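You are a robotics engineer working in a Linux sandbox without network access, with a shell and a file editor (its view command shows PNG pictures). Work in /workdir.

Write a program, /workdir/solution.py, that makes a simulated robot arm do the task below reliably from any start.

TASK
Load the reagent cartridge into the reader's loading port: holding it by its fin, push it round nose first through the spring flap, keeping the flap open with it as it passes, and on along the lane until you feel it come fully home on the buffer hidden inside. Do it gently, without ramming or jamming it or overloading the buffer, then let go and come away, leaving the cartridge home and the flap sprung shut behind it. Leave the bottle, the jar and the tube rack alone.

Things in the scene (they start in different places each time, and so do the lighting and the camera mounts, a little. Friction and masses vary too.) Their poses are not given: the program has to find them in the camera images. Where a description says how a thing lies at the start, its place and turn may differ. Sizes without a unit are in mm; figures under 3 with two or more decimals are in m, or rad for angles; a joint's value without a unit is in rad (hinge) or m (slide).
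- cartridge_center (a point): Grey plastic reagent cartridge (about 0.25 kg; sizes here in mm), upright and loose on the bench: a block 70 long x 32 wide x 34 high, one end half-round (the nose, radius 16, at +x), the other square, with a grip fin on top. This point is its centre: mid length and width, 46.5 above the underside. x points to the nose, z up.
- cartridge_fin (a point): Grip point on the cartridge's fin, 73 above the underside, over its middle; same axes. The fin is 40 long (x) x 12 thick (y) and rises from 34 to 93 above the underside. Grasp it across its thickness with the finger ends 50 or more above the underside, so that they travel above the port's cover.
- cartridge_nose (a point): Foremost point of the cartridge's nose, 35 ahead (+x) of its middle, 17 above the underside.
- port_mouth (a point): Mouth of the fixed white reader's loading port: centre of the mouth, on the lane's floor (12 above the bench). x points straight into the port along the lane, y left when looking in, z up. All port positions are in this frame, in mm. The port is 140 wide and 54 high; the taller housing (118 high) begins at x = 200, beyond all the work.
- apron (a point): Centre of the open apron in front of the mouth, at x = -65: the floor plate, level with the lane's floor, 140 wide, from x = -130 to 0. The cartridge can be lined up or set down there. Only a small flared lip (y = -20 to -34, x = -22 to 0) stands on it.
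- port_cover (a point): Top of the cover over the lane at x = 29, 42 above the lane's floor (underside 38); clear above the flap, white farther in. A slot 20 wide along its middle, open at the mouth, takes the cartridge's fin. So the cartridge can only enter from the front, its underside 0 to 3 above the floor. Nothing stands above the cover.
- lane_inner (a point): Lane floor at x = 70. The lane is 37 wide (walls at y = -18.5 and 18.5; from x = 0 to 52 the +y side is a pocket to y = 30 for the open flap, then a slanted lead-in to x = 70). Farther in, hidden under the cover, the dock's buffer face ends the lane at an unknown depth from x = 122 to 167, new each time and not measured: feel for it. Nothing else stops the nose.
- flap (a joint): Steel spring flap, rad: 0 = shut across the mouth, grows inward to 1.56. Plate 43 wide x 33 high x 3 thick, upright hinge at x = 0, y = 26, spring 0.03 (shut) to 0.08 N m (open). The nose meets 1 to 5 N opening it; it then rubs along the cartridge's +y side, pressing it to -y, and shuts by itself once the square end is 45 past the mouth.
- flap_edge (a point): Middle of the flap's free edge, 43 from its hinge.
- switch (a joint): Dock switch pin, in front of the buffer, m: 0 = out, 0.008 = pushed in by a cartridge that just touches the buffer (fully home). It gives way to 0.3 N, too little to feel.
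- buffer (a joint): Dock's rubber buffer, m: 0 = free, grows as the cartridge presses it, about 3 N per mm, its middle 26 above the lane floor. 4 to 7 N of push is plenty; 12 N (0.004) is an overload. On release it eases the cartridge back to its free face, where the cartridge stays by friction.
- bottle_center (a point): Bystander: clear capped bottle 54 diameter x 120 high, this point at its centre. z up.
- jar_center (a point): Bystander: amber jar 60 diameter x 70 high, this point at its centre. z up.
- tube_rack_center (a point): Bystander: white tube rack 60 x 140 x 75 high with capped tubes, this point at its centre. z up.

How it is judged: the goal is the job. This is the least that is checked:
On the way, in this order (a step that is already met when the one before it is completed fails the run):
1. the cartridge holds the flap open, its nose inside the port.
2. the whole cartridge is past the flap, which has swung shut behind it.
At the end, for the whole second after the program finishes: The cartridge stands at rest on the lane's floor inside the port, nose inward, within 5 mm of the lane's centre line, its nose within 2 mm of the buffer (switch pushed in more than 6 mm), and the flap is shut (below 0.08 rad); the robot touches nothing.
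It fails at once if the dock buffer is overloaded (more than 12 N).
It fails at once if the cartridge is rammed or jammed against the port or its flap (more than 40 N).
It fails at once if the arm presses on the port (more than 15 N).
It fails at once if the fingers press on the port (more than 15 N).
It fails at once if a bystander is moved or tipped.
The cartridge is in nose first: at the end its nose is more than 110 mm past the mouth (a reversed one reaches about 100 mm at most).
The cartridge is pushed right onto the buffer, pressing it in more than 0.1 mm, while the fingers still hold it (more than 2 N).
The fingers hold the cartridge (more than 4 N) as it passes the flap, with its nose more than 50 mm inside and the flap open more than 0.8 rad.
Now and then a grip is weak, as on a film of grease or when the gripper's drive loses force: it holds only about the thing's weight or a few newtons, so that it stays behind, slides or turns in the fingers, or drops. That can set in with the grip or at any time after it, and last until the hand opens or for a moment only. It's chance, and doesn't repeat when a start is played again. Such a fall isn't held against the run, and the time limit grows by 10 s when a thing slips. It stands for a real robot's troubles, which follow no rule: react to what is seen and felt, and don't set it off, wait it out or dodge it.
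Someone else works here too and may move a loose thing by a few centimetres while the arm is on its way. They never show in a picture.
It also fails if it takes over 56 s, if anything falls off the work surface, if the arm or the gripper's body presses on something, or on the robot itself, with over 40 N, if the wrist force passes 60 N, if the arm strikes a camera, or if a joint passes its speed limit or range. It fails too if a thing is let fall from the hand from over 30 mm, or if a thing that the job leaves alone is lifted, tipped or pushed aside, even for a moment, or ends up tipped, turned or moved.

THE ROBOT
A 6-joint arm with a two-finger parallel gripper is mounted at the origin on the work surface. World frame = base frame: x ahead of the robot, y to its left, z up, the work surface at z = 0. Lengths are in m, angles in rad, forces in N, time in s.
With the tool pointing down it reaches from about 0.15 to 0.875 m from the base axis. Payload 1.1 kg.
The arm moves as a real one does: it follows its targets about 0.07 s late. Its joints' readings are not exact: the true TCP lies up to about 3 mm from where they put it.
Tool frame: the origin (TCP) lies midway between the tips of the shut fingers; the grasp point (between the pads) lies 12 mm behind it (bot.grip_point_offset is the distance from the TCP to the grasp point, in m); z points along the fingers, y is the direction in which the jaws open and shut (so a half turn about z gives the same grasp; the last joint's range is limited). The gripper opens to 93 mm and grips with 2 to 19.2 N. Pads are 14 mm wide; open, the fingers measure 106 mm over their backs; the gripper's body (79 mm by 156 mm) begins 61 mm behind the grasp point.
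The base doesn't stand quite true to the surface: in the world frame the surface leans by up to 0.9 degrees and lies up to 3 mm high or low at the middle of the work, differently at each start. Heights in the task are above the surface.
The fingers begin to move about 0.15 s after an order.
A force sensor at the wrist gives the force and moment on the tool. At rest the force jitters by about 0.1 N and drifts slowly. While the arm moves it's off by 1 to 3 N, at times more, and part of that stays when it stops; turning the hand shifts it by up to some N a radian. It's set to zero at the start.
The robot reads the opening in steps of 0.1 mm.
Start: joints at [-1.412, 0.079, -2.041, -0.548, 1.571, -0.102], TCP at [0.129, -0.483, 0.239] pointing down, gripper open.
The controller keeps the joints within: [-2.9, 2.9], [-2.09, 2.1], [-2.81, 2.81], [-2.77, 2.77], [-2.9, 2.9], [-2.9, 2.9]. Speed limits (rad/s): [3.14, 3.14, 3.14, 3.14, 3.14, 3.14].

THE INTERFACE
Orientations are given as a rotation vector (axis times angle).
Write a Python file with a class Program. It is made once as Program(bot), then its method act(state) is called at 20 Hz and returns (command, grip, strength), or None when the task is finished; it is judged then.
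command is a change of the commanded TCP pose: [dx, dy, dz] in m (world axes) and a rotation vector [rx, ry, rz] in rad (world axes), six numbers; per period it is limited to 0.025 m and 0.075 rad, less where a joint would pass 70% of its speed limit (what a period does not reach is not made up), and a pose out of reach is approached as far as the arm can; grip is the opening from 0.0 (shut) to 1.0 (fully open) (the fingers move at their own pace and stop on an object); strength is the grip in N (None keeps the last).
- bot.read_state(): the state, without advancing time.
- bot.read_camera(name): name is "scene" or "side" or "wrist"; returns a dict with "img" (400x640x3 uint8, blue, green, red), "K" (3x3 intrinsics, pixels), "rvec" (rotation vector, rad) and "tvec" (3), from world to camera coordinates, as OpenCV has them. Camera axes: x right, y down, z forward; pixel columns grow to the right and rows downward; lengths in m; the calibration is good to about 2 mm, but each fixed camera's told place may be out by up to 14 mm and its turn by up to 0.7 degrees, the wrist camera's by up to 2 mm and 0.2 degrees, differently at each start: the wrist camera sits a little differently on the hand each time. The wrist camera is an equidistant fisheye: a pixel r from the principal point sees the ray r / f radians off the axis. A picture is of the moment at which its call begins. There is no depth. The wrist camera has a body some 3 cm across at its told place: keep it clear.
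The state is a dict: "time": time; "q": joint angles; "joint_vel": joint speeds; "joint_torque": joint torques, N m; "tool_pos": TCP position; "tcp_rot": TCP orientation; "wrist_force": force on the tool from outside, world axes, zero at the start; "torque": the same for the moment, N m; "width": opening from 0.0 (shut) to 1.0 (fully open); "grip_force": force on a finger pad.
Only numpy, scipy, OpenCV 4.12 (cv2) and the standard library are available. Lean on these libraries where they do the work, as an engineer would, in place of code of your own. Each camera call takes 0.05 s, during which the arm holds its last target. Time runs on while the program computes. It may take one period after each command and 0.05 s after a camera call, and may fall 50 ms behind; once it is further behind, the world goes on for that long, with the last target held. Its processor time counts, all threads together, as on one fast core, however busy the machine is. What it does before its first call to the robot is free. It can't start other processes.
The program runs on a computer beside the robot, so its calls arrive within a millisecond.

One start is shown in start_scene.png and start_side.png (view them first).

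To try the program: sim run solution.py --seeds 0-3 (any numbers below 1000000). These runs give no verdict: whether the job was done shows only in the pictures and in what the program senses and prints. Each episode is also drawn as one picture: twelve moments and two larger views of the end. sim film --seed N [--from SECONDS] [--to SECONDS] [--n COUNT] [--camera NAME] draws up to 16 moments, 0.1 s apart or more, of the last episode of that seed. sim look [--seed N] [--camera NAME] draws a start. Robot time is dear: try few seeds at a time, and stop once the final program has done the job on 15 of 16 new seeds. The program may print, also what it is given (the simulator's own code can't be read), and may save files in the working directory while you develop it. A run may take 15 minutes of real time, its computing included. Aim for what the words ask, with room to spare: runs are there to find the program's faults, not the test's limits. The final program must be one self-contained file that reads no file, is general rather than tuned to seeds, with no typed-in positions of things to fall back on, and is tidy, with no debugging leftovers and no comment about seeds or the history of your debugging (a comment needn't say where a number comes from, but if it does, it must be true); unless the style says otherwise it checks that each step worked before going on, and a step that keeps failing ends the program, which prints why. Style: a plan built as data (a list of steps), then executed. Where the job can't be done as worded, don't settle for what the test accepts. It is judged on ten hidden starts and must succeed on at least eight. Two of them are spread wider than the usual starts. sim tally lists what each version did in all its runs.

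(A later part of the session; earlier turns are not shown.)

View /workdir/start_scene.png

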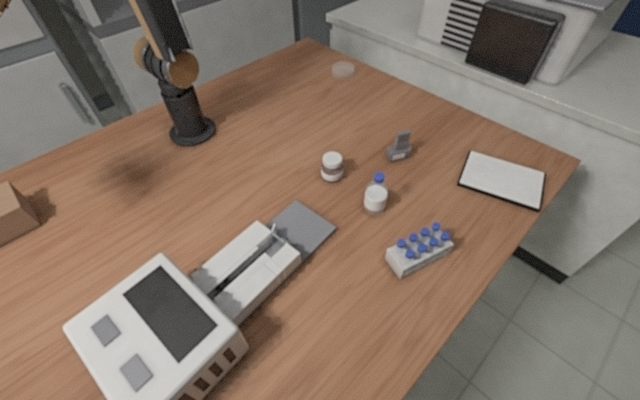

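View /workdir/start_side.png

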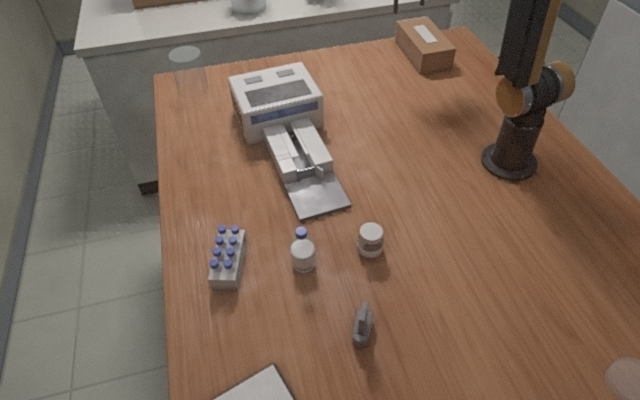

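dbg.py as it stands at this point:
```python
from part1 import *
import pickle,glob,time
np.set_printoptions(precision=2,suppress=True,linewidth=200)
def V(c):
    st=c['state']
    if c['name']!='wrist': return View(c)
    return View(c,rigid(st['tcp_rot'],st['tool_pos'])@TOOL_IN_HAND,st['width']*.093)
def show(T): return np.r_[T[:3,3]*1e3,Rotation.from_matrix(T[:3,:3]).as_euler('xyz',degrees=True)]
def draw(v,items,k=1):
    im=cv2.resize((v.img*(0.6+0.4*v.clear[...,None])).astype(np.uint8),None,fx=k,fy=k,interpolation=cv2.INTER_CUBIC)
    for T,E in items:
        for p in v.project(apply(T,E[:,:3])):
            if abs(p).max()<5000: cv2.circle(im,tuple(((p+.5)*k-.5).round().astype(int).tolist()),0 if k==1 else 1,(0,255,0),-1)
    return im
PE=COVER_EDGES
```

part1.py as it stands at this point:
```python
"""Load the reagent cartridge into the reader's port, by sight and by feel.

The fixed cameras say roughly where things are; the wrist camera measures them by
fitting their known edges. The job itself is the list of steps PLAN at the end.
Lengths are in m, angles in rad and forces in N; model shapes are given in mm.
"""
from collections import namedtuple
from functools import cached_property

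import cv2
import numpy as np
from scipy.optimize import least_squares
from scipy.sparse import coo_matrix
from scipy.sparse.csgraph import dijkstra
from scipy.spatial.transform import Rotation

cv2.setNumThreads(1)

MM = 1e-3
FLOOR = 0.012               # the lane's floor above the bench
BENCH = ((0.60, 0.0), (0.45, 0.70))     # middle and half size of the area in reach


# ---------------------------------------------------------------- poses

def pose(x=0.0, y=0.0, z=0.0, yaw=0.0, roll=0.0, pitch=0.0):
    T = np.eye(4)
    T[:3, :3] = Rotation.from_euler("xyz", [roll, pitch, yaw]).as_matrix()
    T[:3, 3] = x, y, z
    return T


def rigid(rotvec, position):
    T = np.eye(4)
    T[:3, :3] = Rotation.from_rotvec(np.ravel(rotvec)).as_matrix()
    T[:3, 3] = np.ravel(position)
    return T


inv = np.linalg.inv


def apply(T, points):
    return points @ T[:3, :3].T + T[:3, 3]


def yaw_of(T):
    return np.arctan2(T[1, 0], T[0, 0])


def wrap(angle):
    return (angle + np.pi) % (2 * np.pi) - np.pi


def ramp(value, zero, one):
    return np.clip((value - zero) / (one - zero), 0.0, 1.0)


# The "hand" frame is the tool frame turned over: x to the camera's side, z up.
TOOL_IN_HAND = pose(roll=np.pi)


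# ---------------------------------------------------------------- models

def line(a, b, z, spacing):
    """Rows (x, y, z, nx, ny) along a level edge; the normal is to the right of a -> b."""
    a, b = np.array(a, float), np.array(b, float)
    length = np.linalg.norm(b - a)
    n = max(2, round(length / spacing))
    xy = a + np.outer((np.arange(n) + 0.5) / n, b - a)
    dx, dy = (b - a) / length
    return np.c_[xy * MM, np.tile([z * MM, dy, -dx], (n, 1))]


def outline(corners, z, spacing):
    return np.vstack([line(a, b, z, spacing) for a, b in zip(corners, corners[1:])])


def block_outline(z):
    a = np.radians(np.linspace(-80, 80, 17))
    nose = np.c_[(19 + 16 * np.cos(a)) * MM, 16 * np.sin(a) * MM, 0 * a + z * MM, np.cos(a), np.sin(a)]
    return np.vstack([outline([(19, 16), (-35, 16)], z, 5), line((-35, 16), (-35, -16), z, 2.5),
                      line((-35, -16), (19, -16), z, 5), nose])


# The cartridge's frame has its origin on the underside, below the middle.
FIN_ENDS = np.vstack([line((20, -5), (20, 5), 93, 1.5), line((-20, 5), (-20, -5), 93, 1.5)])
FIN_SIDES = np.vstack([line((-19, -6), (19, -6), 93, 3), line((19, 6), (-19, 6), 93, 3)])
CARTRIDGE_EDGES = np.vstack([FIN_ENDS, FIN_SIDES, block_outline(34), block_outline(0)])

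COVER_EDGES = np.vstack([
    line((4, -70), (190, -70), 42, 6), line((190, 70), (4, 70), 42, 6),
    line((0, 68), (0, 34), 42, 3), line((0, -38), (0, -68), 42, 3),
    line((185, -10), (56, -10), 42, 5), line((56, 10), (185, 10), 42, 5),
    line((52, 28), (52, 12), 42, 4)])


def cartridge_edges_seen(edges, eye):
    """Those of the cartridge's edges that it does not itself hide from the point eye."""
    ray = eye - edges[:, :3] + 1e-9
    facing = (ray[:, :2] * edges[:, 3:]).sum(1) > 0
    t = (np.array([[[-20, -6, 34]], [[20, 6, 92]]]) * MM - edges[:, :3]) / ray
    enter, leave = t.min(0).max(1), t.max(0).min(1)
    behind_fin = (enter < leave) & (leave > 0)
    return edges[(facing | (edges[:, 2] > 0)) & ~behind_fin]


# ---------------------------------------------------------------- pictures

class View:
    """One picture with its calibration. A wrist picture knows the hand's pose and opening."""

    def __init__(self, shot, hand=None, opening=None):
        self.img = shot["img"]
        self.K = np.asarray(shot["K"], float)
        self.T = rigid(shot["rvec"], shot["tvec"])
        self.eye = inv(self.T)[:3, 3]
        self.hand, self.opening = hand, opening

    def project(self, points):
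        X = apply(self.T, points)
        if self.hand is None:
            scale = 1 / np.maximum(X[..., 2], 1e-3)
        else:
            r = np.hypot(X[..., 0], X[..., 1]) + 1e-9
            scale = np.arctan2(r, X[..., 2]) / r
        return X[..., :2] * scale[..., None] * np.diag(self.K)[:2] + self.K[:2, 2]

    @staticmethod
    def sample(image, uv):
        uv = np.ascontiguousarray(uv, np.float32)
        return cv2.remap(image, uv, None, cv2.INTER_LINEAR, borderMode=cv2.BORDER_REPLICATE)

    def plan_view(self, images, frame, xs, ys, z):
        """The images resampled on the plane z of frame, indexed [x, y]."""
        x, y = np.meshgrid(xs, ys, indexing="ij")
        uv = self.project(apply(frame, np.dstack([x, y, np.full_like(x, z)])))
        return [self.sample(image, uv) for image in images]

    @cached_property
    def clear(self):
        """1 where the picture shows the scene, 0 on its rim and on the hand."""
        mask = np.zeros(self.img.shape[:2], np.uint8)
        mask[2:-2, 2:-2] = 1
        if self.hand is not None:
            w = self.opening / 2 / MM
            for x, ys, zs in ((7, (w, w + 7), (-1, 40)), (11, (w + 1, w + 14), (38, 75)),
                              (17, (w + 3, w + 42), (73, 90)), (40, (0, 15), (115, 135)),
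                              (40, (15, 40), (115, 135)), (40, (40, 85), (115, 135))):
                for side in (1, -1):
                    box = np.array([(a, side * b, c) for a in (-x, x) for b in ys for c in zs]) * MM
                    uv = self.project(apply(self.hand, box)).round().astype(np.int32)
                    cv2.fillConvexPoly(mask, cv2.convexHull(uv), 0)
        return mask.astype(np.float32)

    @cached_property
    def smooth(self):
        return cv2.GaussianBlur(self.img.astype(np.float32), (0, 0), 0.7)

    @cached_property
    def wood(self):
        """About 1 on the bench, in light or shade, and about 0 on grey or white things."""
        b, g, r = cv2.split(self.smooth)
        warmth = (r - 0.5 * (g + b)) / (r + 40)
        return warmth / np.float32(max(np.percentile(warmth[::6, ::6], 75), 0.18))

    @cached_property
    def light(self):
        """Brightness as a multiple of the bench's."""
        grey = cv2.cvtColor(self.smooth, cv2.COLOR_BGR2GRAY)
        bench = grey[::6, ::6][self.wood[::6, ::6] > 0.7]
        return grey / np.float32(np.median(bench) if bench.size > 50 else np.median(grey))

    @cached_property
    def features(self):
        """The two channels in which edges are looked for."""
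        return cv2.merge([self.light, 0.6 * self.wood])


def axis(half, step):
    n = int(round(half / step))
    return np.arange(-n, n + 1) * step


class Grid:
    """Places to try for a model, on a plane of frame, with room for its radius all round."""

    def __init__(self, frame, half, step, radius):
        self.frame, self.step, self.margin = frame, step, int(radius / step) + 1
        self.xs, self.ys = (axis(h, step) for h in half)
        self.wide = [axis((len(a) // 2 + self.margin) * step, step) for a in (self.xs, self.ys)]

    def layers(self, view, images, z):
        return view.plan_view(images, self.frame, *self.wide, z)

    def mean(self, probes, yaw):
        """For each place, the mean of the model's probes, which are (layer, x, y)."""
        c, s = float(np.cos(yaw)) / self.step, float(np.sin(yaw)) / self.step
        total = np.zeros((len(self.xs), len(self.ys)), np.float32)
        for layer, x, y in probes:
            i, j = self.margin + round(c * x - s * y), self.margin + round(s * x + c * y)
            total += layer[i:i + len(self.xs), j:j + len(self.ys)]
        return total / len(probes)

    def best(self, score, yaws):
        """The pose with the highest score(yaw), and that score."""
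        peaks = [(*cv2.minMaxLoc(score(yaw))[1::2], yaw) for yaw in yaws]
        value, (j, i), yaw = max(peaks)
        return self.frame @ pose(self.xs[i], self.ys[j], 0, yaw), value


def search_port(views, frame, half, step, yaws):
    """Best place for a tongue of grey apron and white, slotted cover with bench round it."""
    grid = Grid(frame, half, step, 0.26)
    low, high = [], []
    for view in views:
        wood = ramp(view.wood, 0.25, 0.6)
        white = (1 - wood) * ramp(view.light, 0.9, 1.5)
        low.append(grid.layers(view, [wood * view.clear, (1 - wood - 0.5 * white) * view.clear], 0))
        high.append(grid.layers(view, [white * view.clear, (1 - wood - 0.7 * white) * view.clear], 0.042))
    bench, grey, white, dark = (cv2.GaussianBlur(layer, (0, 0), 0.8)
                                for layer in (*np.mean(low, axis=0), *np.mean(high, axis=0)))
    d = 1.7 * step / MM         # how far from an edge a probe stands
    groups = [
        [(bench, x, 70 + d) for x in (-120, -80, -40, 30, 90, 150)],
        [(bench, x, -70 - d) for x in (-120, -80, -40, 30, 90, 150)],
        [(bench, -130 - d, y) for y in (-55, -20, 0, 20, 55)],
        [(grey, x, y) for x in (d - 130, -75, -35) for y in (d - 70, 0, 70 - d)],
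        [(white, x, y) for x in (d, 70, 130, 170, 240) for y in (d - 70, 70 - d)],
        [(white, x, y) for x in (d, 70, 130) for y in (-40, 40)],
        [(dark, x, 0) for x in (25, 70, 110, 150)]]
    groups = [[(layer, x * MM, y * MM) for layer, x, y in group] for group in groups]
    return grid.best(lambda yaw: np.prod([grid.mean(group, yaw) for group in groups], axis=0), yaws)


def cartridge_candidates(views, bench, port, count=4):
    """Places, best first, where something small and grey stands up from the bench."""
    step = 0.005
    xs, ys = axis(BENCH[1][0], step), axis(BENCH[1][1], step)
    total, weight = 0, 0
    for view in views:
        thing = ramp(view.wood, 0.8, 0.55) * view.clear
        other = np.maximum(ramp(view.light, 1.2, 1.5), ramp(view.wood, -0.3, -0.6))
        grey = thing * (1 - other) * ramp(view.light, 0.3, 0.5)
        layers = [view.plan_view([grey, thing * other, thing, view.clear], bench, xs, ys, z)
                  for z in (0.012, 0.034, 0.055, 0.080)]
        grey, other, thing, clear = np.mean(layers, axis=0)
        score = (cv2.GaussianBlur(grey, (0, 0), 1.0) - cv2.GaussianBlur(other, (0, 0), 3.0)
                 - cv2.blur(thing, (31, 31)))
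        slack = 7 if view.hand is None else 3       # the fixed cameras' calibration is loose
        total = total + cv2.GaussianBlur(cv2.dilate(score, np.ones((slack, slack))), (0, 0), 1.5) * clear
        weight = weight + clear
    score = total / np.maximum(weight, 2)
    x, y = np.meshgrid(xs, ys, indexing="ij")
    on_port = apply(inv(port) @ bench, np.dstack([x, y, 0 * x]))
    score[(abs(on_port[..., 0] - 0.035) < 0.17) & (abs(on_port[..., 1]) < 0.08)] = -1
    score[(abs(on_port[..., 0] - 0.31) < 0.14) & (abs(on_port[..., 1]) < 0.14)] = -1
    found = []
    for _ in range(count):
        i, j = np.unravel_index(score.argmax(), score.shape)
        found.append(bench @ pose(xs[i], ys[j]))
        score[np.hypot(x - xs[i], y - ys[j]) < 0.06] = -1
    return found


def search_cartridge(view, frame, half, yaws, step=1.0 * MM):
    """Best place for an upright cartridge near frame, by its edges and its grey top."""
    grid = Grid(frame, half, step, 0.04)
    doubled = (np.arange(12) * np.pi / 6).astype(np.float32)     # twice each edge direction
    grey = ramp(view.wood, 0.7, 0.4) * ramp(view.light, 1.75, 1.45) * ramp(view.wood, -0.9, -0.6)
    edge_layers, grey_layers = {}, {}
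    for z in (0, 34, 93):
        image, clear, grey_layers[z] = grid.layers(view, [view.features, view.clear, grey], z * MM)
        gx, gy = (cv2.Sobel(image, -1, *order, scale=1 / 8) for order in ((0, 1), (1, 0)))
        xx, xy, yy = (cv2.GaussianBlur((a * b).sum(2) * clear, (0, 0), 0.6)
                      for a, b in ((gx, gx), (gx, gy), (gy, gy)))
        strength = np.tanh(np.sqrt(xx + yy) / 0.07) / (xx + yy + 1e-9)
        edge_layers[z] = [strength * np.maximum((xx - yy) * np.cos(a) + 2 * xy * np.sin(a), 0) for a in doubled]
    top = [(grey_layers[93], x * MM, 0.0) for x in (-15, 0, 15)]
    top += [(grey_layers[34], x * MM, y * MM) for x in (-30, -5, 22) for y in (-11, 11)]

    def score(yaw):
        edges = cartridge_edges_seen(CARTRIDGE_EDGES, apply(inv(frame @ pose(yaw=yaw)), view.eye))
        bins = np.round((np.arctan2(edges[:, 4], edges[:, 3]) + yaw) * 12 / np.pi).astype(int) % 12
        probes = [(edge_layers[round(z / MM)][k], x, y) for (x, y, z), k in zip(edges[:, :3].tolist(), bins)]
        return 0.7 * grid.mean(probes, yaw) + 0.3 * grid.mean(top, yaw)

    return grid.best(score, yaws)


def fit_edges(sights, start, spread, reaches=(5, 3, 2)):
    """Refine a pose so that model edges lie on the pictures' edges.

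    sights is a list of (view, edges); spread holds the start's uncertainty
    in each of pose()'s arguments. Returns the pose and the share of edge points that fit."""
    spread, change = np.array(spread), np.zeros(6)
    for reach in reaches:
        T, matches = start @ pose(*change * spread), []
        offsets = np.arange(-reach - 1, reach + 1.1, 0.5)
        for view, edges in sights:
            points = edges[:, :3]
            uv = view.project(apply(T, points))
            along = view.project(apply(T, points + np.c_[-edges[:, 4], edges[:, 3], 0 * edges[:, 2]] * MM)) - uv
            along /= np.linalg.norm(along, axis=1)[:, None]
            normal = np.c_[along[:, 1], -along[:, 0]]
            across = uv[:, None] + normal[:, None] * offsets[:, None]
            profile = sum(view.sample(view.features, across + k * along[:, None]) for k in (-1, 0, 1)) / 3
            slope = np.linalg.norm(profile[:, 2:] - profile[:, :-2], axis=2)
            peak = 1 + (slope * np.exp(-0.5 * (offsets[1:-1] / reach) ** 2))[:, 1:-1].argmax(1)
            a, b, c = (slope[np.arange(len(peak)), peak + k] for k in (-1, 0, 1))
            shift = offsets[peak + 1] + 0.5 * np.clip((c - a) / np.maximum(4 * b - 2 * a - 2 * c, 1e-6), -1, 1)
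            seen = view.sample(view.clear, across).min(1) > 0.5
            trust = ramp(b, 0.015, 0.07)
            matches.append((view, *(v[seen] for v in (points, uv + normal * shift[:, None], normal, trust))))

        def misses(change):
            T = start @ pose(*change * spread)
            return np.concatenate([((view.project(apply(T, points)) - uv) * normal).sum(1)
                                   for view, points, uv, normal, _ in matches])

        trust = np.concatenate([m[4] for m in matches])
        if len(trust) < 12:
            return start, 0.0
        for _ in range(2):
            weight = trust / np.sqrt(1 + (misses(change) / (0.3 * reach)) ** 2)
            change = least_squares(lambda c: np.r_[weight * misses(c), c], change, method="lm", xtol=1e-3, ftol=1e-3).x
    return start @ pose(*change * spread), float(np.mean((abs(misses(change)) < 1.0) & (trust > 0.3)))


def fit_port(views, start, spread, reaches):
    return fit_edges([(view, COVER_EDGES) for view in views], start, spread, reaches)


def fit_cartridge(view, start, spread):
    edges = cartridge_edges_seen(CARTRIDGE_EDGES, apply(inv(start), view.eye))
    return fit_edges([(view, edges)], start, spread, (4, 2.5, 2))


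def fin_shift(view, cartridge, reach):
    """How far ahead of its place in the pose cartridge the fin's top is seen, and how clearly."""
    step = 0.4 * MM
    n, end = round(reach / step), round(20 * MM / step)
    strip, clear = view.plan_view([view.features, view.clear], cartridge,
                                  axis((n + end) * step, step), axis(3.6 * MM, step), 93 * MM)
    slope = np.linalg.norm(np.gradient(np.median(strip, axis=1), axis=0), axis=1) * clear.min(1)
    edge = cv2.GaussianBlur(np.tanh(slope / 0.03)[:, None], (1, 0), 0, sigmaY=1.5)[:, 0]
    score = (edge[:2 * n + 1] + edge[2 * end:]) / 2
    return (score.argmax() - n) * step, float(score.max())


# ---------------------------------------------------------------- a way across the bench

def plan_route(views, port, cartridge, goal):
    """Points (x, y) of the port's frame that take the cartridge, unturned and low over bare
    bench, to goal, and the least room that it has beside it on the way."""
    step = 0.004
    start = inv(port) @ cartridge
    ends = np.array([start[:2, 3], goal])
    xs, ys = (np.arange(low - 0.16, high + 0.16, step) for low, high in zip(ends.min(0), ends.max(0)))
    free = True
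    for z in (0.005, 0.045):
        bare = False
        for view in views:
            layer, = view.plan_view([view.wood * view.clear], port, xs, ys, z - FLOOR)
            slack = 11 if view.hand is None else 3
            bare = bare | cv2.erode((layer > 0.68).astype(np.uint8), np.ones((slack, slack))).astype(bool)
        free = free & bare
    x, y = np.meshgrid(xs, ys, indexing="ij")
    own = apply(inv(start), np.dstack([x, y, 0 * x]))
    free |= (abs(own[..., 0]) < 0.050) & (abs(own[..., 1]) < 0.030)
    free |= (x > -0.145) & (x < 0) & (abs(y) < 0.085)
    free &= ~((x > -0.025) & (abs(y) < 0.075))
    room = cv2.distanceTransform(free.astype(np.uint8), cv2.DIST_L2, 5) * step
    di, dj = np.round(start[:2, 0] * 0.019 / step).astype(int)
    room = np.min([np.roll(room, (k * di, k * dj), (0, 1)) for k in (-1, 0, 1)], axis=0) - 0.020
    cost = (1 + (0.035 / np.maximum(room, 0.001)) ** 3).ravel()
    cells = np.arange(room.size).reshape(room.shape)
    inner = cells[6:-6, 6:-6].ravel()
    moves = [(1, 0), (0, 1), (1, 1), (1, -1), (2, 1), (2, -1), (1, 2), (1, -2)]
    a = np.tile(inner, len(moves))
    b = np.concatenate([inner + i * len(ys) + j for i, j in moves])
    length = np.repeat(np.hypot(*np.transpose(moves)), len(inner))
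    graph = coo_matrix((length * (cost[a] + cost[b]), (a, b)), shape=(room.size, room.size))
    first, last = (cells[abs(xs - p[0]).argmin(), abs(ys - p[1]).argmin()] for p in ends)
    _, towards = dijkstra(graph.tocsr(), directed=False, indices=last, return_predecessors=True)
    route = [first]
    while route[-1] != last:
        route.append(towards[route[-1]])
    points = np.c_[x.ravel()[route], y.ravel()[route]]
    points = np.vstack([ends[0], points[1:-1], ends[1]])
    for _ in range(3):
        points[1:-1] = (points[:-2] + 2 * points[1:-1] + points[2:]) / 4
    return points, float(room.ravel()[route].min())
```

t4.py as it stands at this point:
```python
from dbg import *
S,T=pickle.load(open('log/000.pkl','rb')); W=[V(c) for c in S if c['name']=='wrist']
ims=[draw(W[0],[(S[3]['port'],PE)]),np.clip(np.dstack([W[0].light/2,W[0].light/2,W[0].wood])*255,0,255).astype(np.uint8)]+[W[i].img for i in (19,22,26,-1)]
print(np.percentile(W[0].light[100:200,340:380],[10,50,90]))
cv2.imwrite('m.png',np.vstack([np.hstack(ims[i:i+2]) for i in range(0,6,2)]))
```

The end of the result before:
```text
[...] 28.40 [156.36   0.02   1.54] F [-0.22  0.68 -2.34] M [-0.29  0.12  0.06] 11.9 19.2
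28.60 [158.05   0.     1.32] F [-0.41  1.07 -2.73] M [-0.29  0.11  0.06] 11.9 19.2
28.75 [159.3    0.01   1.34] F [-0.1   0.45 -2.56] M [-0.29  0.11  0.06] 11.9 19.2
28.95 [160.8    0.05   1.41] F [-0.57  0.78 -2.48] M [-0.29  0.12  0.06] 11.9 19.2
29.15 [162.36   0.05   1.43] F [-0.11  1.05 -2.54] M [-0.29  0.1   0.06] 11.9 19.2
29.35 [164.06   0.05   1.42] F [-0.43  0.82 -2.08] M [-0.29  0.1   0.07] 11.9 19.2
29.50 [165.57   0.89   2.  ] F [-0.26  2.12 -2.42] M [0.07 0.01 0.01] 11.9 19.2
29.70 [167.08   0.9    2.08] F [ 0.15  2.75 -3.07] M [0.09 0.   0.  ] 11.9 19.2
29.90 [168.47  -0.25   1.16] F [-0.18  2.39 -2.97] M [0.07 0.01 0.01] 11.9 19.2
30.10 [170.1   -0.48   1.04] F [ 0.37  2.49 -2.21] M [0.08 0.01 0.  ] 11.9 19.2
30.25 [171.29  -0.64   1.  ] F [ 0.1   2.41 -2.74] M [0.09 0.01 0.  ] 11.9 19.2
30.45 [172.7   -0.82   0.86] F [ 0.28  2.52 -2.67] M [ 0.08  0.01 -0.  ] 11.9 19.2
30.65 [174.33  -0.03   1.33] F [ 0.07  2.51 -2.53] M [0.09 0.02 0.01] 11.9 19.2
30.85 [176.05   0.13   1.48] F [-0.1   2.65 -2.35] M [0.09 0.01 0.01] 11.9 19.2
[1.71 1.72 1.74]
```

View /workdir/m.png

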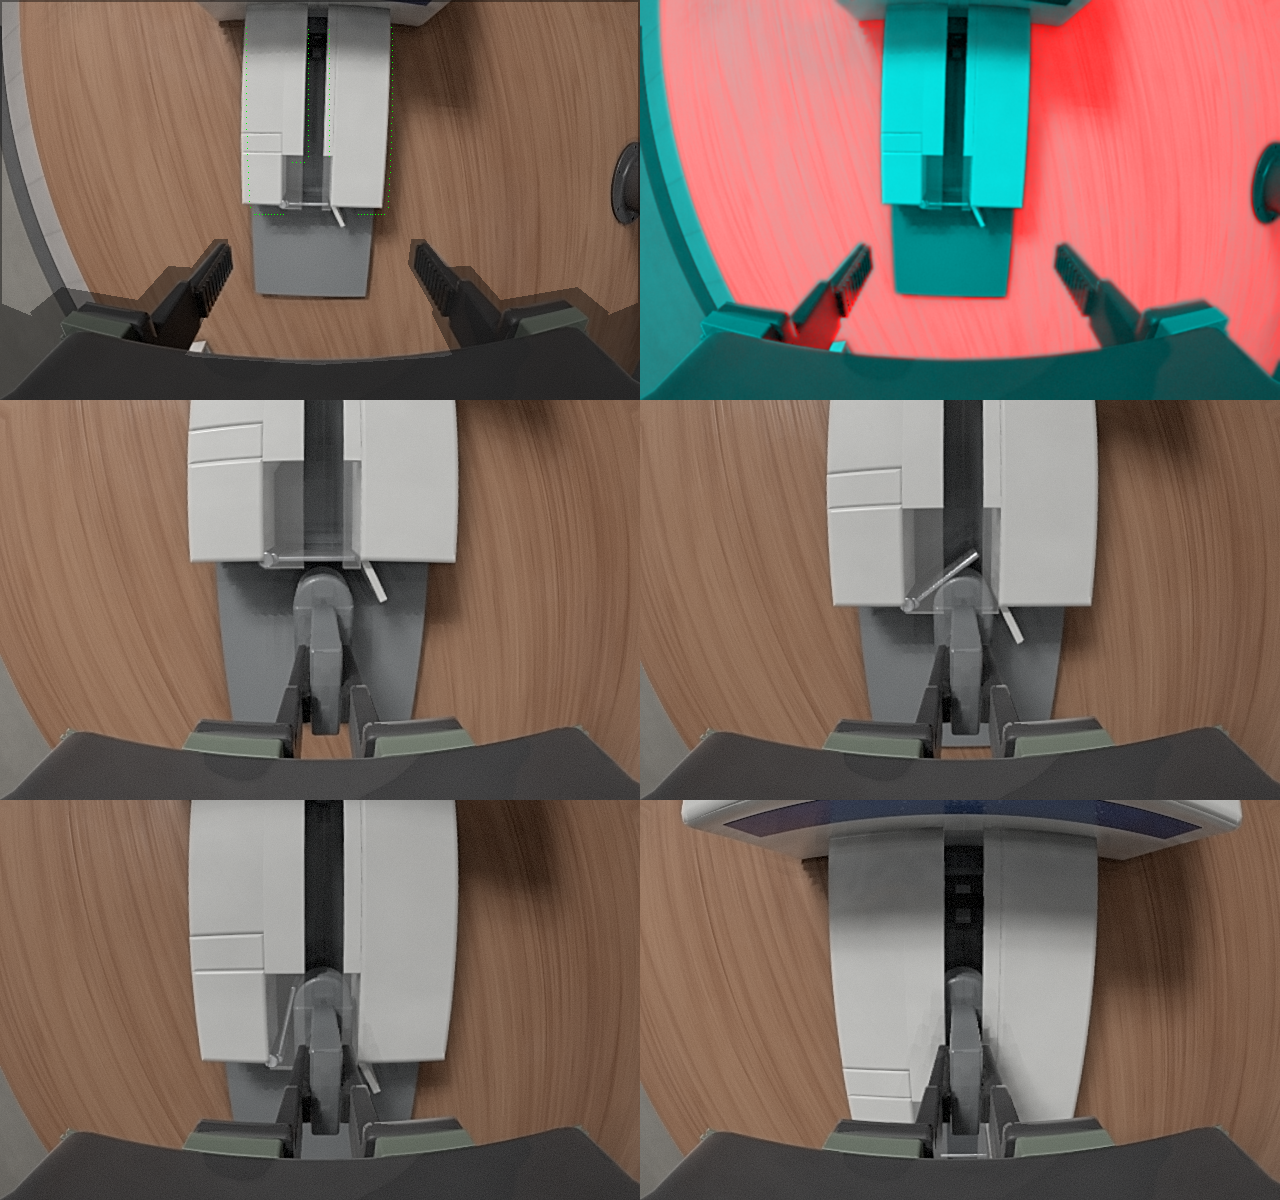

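```bash
cd /workdir; python3 - <<'E'
s=open('part1.py').read()
s=s.replace("(d, 70, 130, 170, 240)","(d, 45, 90, 135)")
s=s.replace('''(points, uv + normal * shift[:, None], normal, trust))))''','''(edges, uv + normal * shift[:, None], normal, trust))))''')
s=s.replace('''apply(T, points)) - uv) * normal).sum(1)
                                   for view, points, uv''','''apply(T, edges[:, :3])) - uv) * normal).sum(1)
                                   for view, edges, uv''')
s=s.replace('''    return start @ pose(*change * spread), float(np.mean((abs(misses(change)) < 1.0) & (trust > 0.3)))''','''    fits = (abs(misses(change)) < 1.2) & (trust > 0.3)
    crosswise = np.concatenate([abs(m[1][:, 3]) > 0.7 for m in matches])
    return start @ pose(*change * spread), min(fits[k].sum() / max(k.sum(), 1) for k in (crosswise, ~crosswise))''')
s=s.replace("Returns the pose and the share of edge points that fit.","Returns the pose and the share of edge points that fit,\n    lengthwise or crosswise, whichever is less.")
s=s.replace('''    strip, clear = view.plan_view([view.features, view.clear], cartridge,
                                  axis((n + end) * step, step), axis(3.6 * MM, step), 93 * MM)''','''    strip, = view.plan_view([view.features], cartridge, axis((n + end) * step, step), axis(3.6 * MM, step), 93 * MM)''').replace(" * clear.min(1)\n","\n")
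open('part1.py','w').write(s)
E
cat > t5.py <<'E'
from dbg import *
for f in sorted(glob.glob('s/*')):
    a,b,w=[V(c) for c in pickle.load(open(f,'rb'))]
    P,s=search_port([a,b],pose(*BENCH[0],FLOOR),BENCH[1],.008,np.radians(np.arange(0,360,5)))
    P2,s2=search_port([w],P,(.045,.045),.003,axis(.24,.024))
    P3,q=fit_port([w],P2,[.01,.01,.005,.05,.003,.003],(10,5,2))
    print(show(inv(P3)@P)[[0,1,5]],round(s,2),show(inv(P3)@P2)[[0,1,5]],round(s2,2),show(P3),round(q,2))
S,T=pickle.load(open('log/000.pkl','rb')); A=[V(c) for c in S]
P2,s2=search_port([A[2]],S[2]['port'],(.045,.045),.003,axis(.24,.024)); print(show(P2),s2);P3,q=fit_port([A[2]],P2,[.01,.01,.005,.05,.003,.003],(10,5,2)); print(show(P3),q)
print(fit_port([A[2]],P3@pose(-.05),[.01,.01,.005,.05,.003,.003],(10,5,2))[1])
rows=[]
for c,v in zip(S,A):
    if c['in_hand'] is not None:
        rows.append(v.plan_view([v.img],v.hand@c['in_hand'],axis(.04,.00016),axis(.003,.0003),.093)[0]); print(np.round(fin_shift(v,v.hand@c['in_hand'],.012),4)*[1e3,1],end=' ')
import inspect,part1
src=inspect.getsource(plan_route).replace('return points,','return free,xs,ys,points,'); exec(src)
free,xs,ys,pts,room=plan_route(A[4:8],P3,S[8]['cart'],(-.072,0)); im=cv2.resize(cv2.cvtColor(free.astype(np.uint8)*255,cv2.COLOR_GRAY2BGR),None,fx=3,fy=3,interpolation=0)
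for p in pts: cv2.circle(im,(int((p[1]-ys[0])/.004*3),int((p[0]-xs[0])/.004*3)),2,(0,0,255),-1)
print(room); r=np.hstack(rows); r=cv2.convertScaleAbs(r,alpha=2,beta=-120); h=max(len(r),len(im))
cv2.imwrite('m.png',np.hstack([np.pad(k,((0,h-len(k)),(0,0),(0,0))) for k in (r,im)]))
E
python3 t5.py
```

View /workdir/m.png

```text
[-1.86 12.    1.39] 0.17 [-1.57  0.    0.02] 0.23 [ 531.96 -134.4    11.71    0.01    0.01 -106.39] 0.84
[ 6.09  1.42 -1.89] 0.14 [-0.   -1.38 -0.52] 0.22 [621.35  29.67  14.39   0.    -0.   -78.11] 0.84
[-1.59  4.76  0.85] 0.48 [ 1.46  1.8  -0.52] 0.27 [ 611.02 -112.66   17.94    0.02   -0.   -100.85] 0.84
[-6.76 -4.74 -0.65] 0.23 [-0.72 -1.81  0.72] 0.3 [ 474.92    8.28   18.43   -0.01   -0.01 -104.35] 0.84
[-35.58  15.95  -1.01] 0.2 [-2.85  0.38  0.37] 0.22 [ 439.92 -182.66   10.72    0.01    0.03 -103.99] 0.84
[-1.06  1.25  0.82] 0.22 [-1.06  1.25  0.82] 0.22 [ 590.83 -153.15   10.86    0.02    0.02  -85.82] 1.0
[-5.53 -2.63  1.83] 0.35 [-2.62  0.46  0.45] 0.28 [ 545.95 -109.8     9.09   -0.      0.03  -96.83] 0.84
[-8.74 -0.51  3.98] 0.18 [-2.75 -0.09 -0.15] 0.28 [ 599.14 -128.71   12.78    0.01    0.02  -98.98] 0.84
[-9.71  4.63 -1.73] 0.33 [-0.8   1.36  1.02] 0.29 [522.82 -65.43  17.32  -0.01   0.01 -93.27] 0.84
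[-0.45  0.27 -3.13] 0.25 [-0.45  0.27  0.99] 0.29 [ 519.88 -128.51   13.87   -0.03    0.    -71.87] 0.84
[-17.84   1.14  -1.62] 0.17 [ 0.15  0.63 -0.25] 0.27 [562.48  -9.71  13.73  -0.01   0.   -78.38] 0.84
[-15.87  -0.44   1.66] 0.35 [-0.88 -0.    0.28] 0.27 [ 517.22 -167.63   12.57   -0.01    0.02 -101.66] 0.84
[ 548.24 -119.35   12.      0.      0.   -107.75] 0.16421349346637726
[ 548.68 -123.04   14.48   -0.02    0.04 -106.81] 0.84
0.12
[-1.6  0.9] [0.  0.8] [0.  0.8] [0.  0.8] [0.   0.81] [0.   0.81] [0.   0.82] [0.   0.81] [0.   0.82] [0.   0.82] [0.   0.83] [0.   0.83] [0.   0.82] [0.   0.82] [0.   0.84] [0.   0.89] [-0.4   0.89] [0.   0.87] [0.   0.88] [0.   0.86] [0.   0.85] [0.   0.85] [0.   0.83] [0.  0.8] [0.   0.81] [0.   0.81] [0.  0.8] [0.  0.8] [0.  0.8] [0.   0.82] [0.   0.81] [0.  0.8] [0.   0.82] [0.   0.81] [0.   0.84] [0.   0.82] [0.   0.82] [0.   0.81] [0.   0.81] [0.   0.81] [0.   0.81] [0.   0.81] [0.   0.81] [0.   0.81] [0.   0.82] [0.   0.81] [0.   0.81] [0.   0.78] [0.   0.78] [0.   0.82] [0.   0.82] [0.   0.81] [0.  0.8] 0.014375198632478714
```

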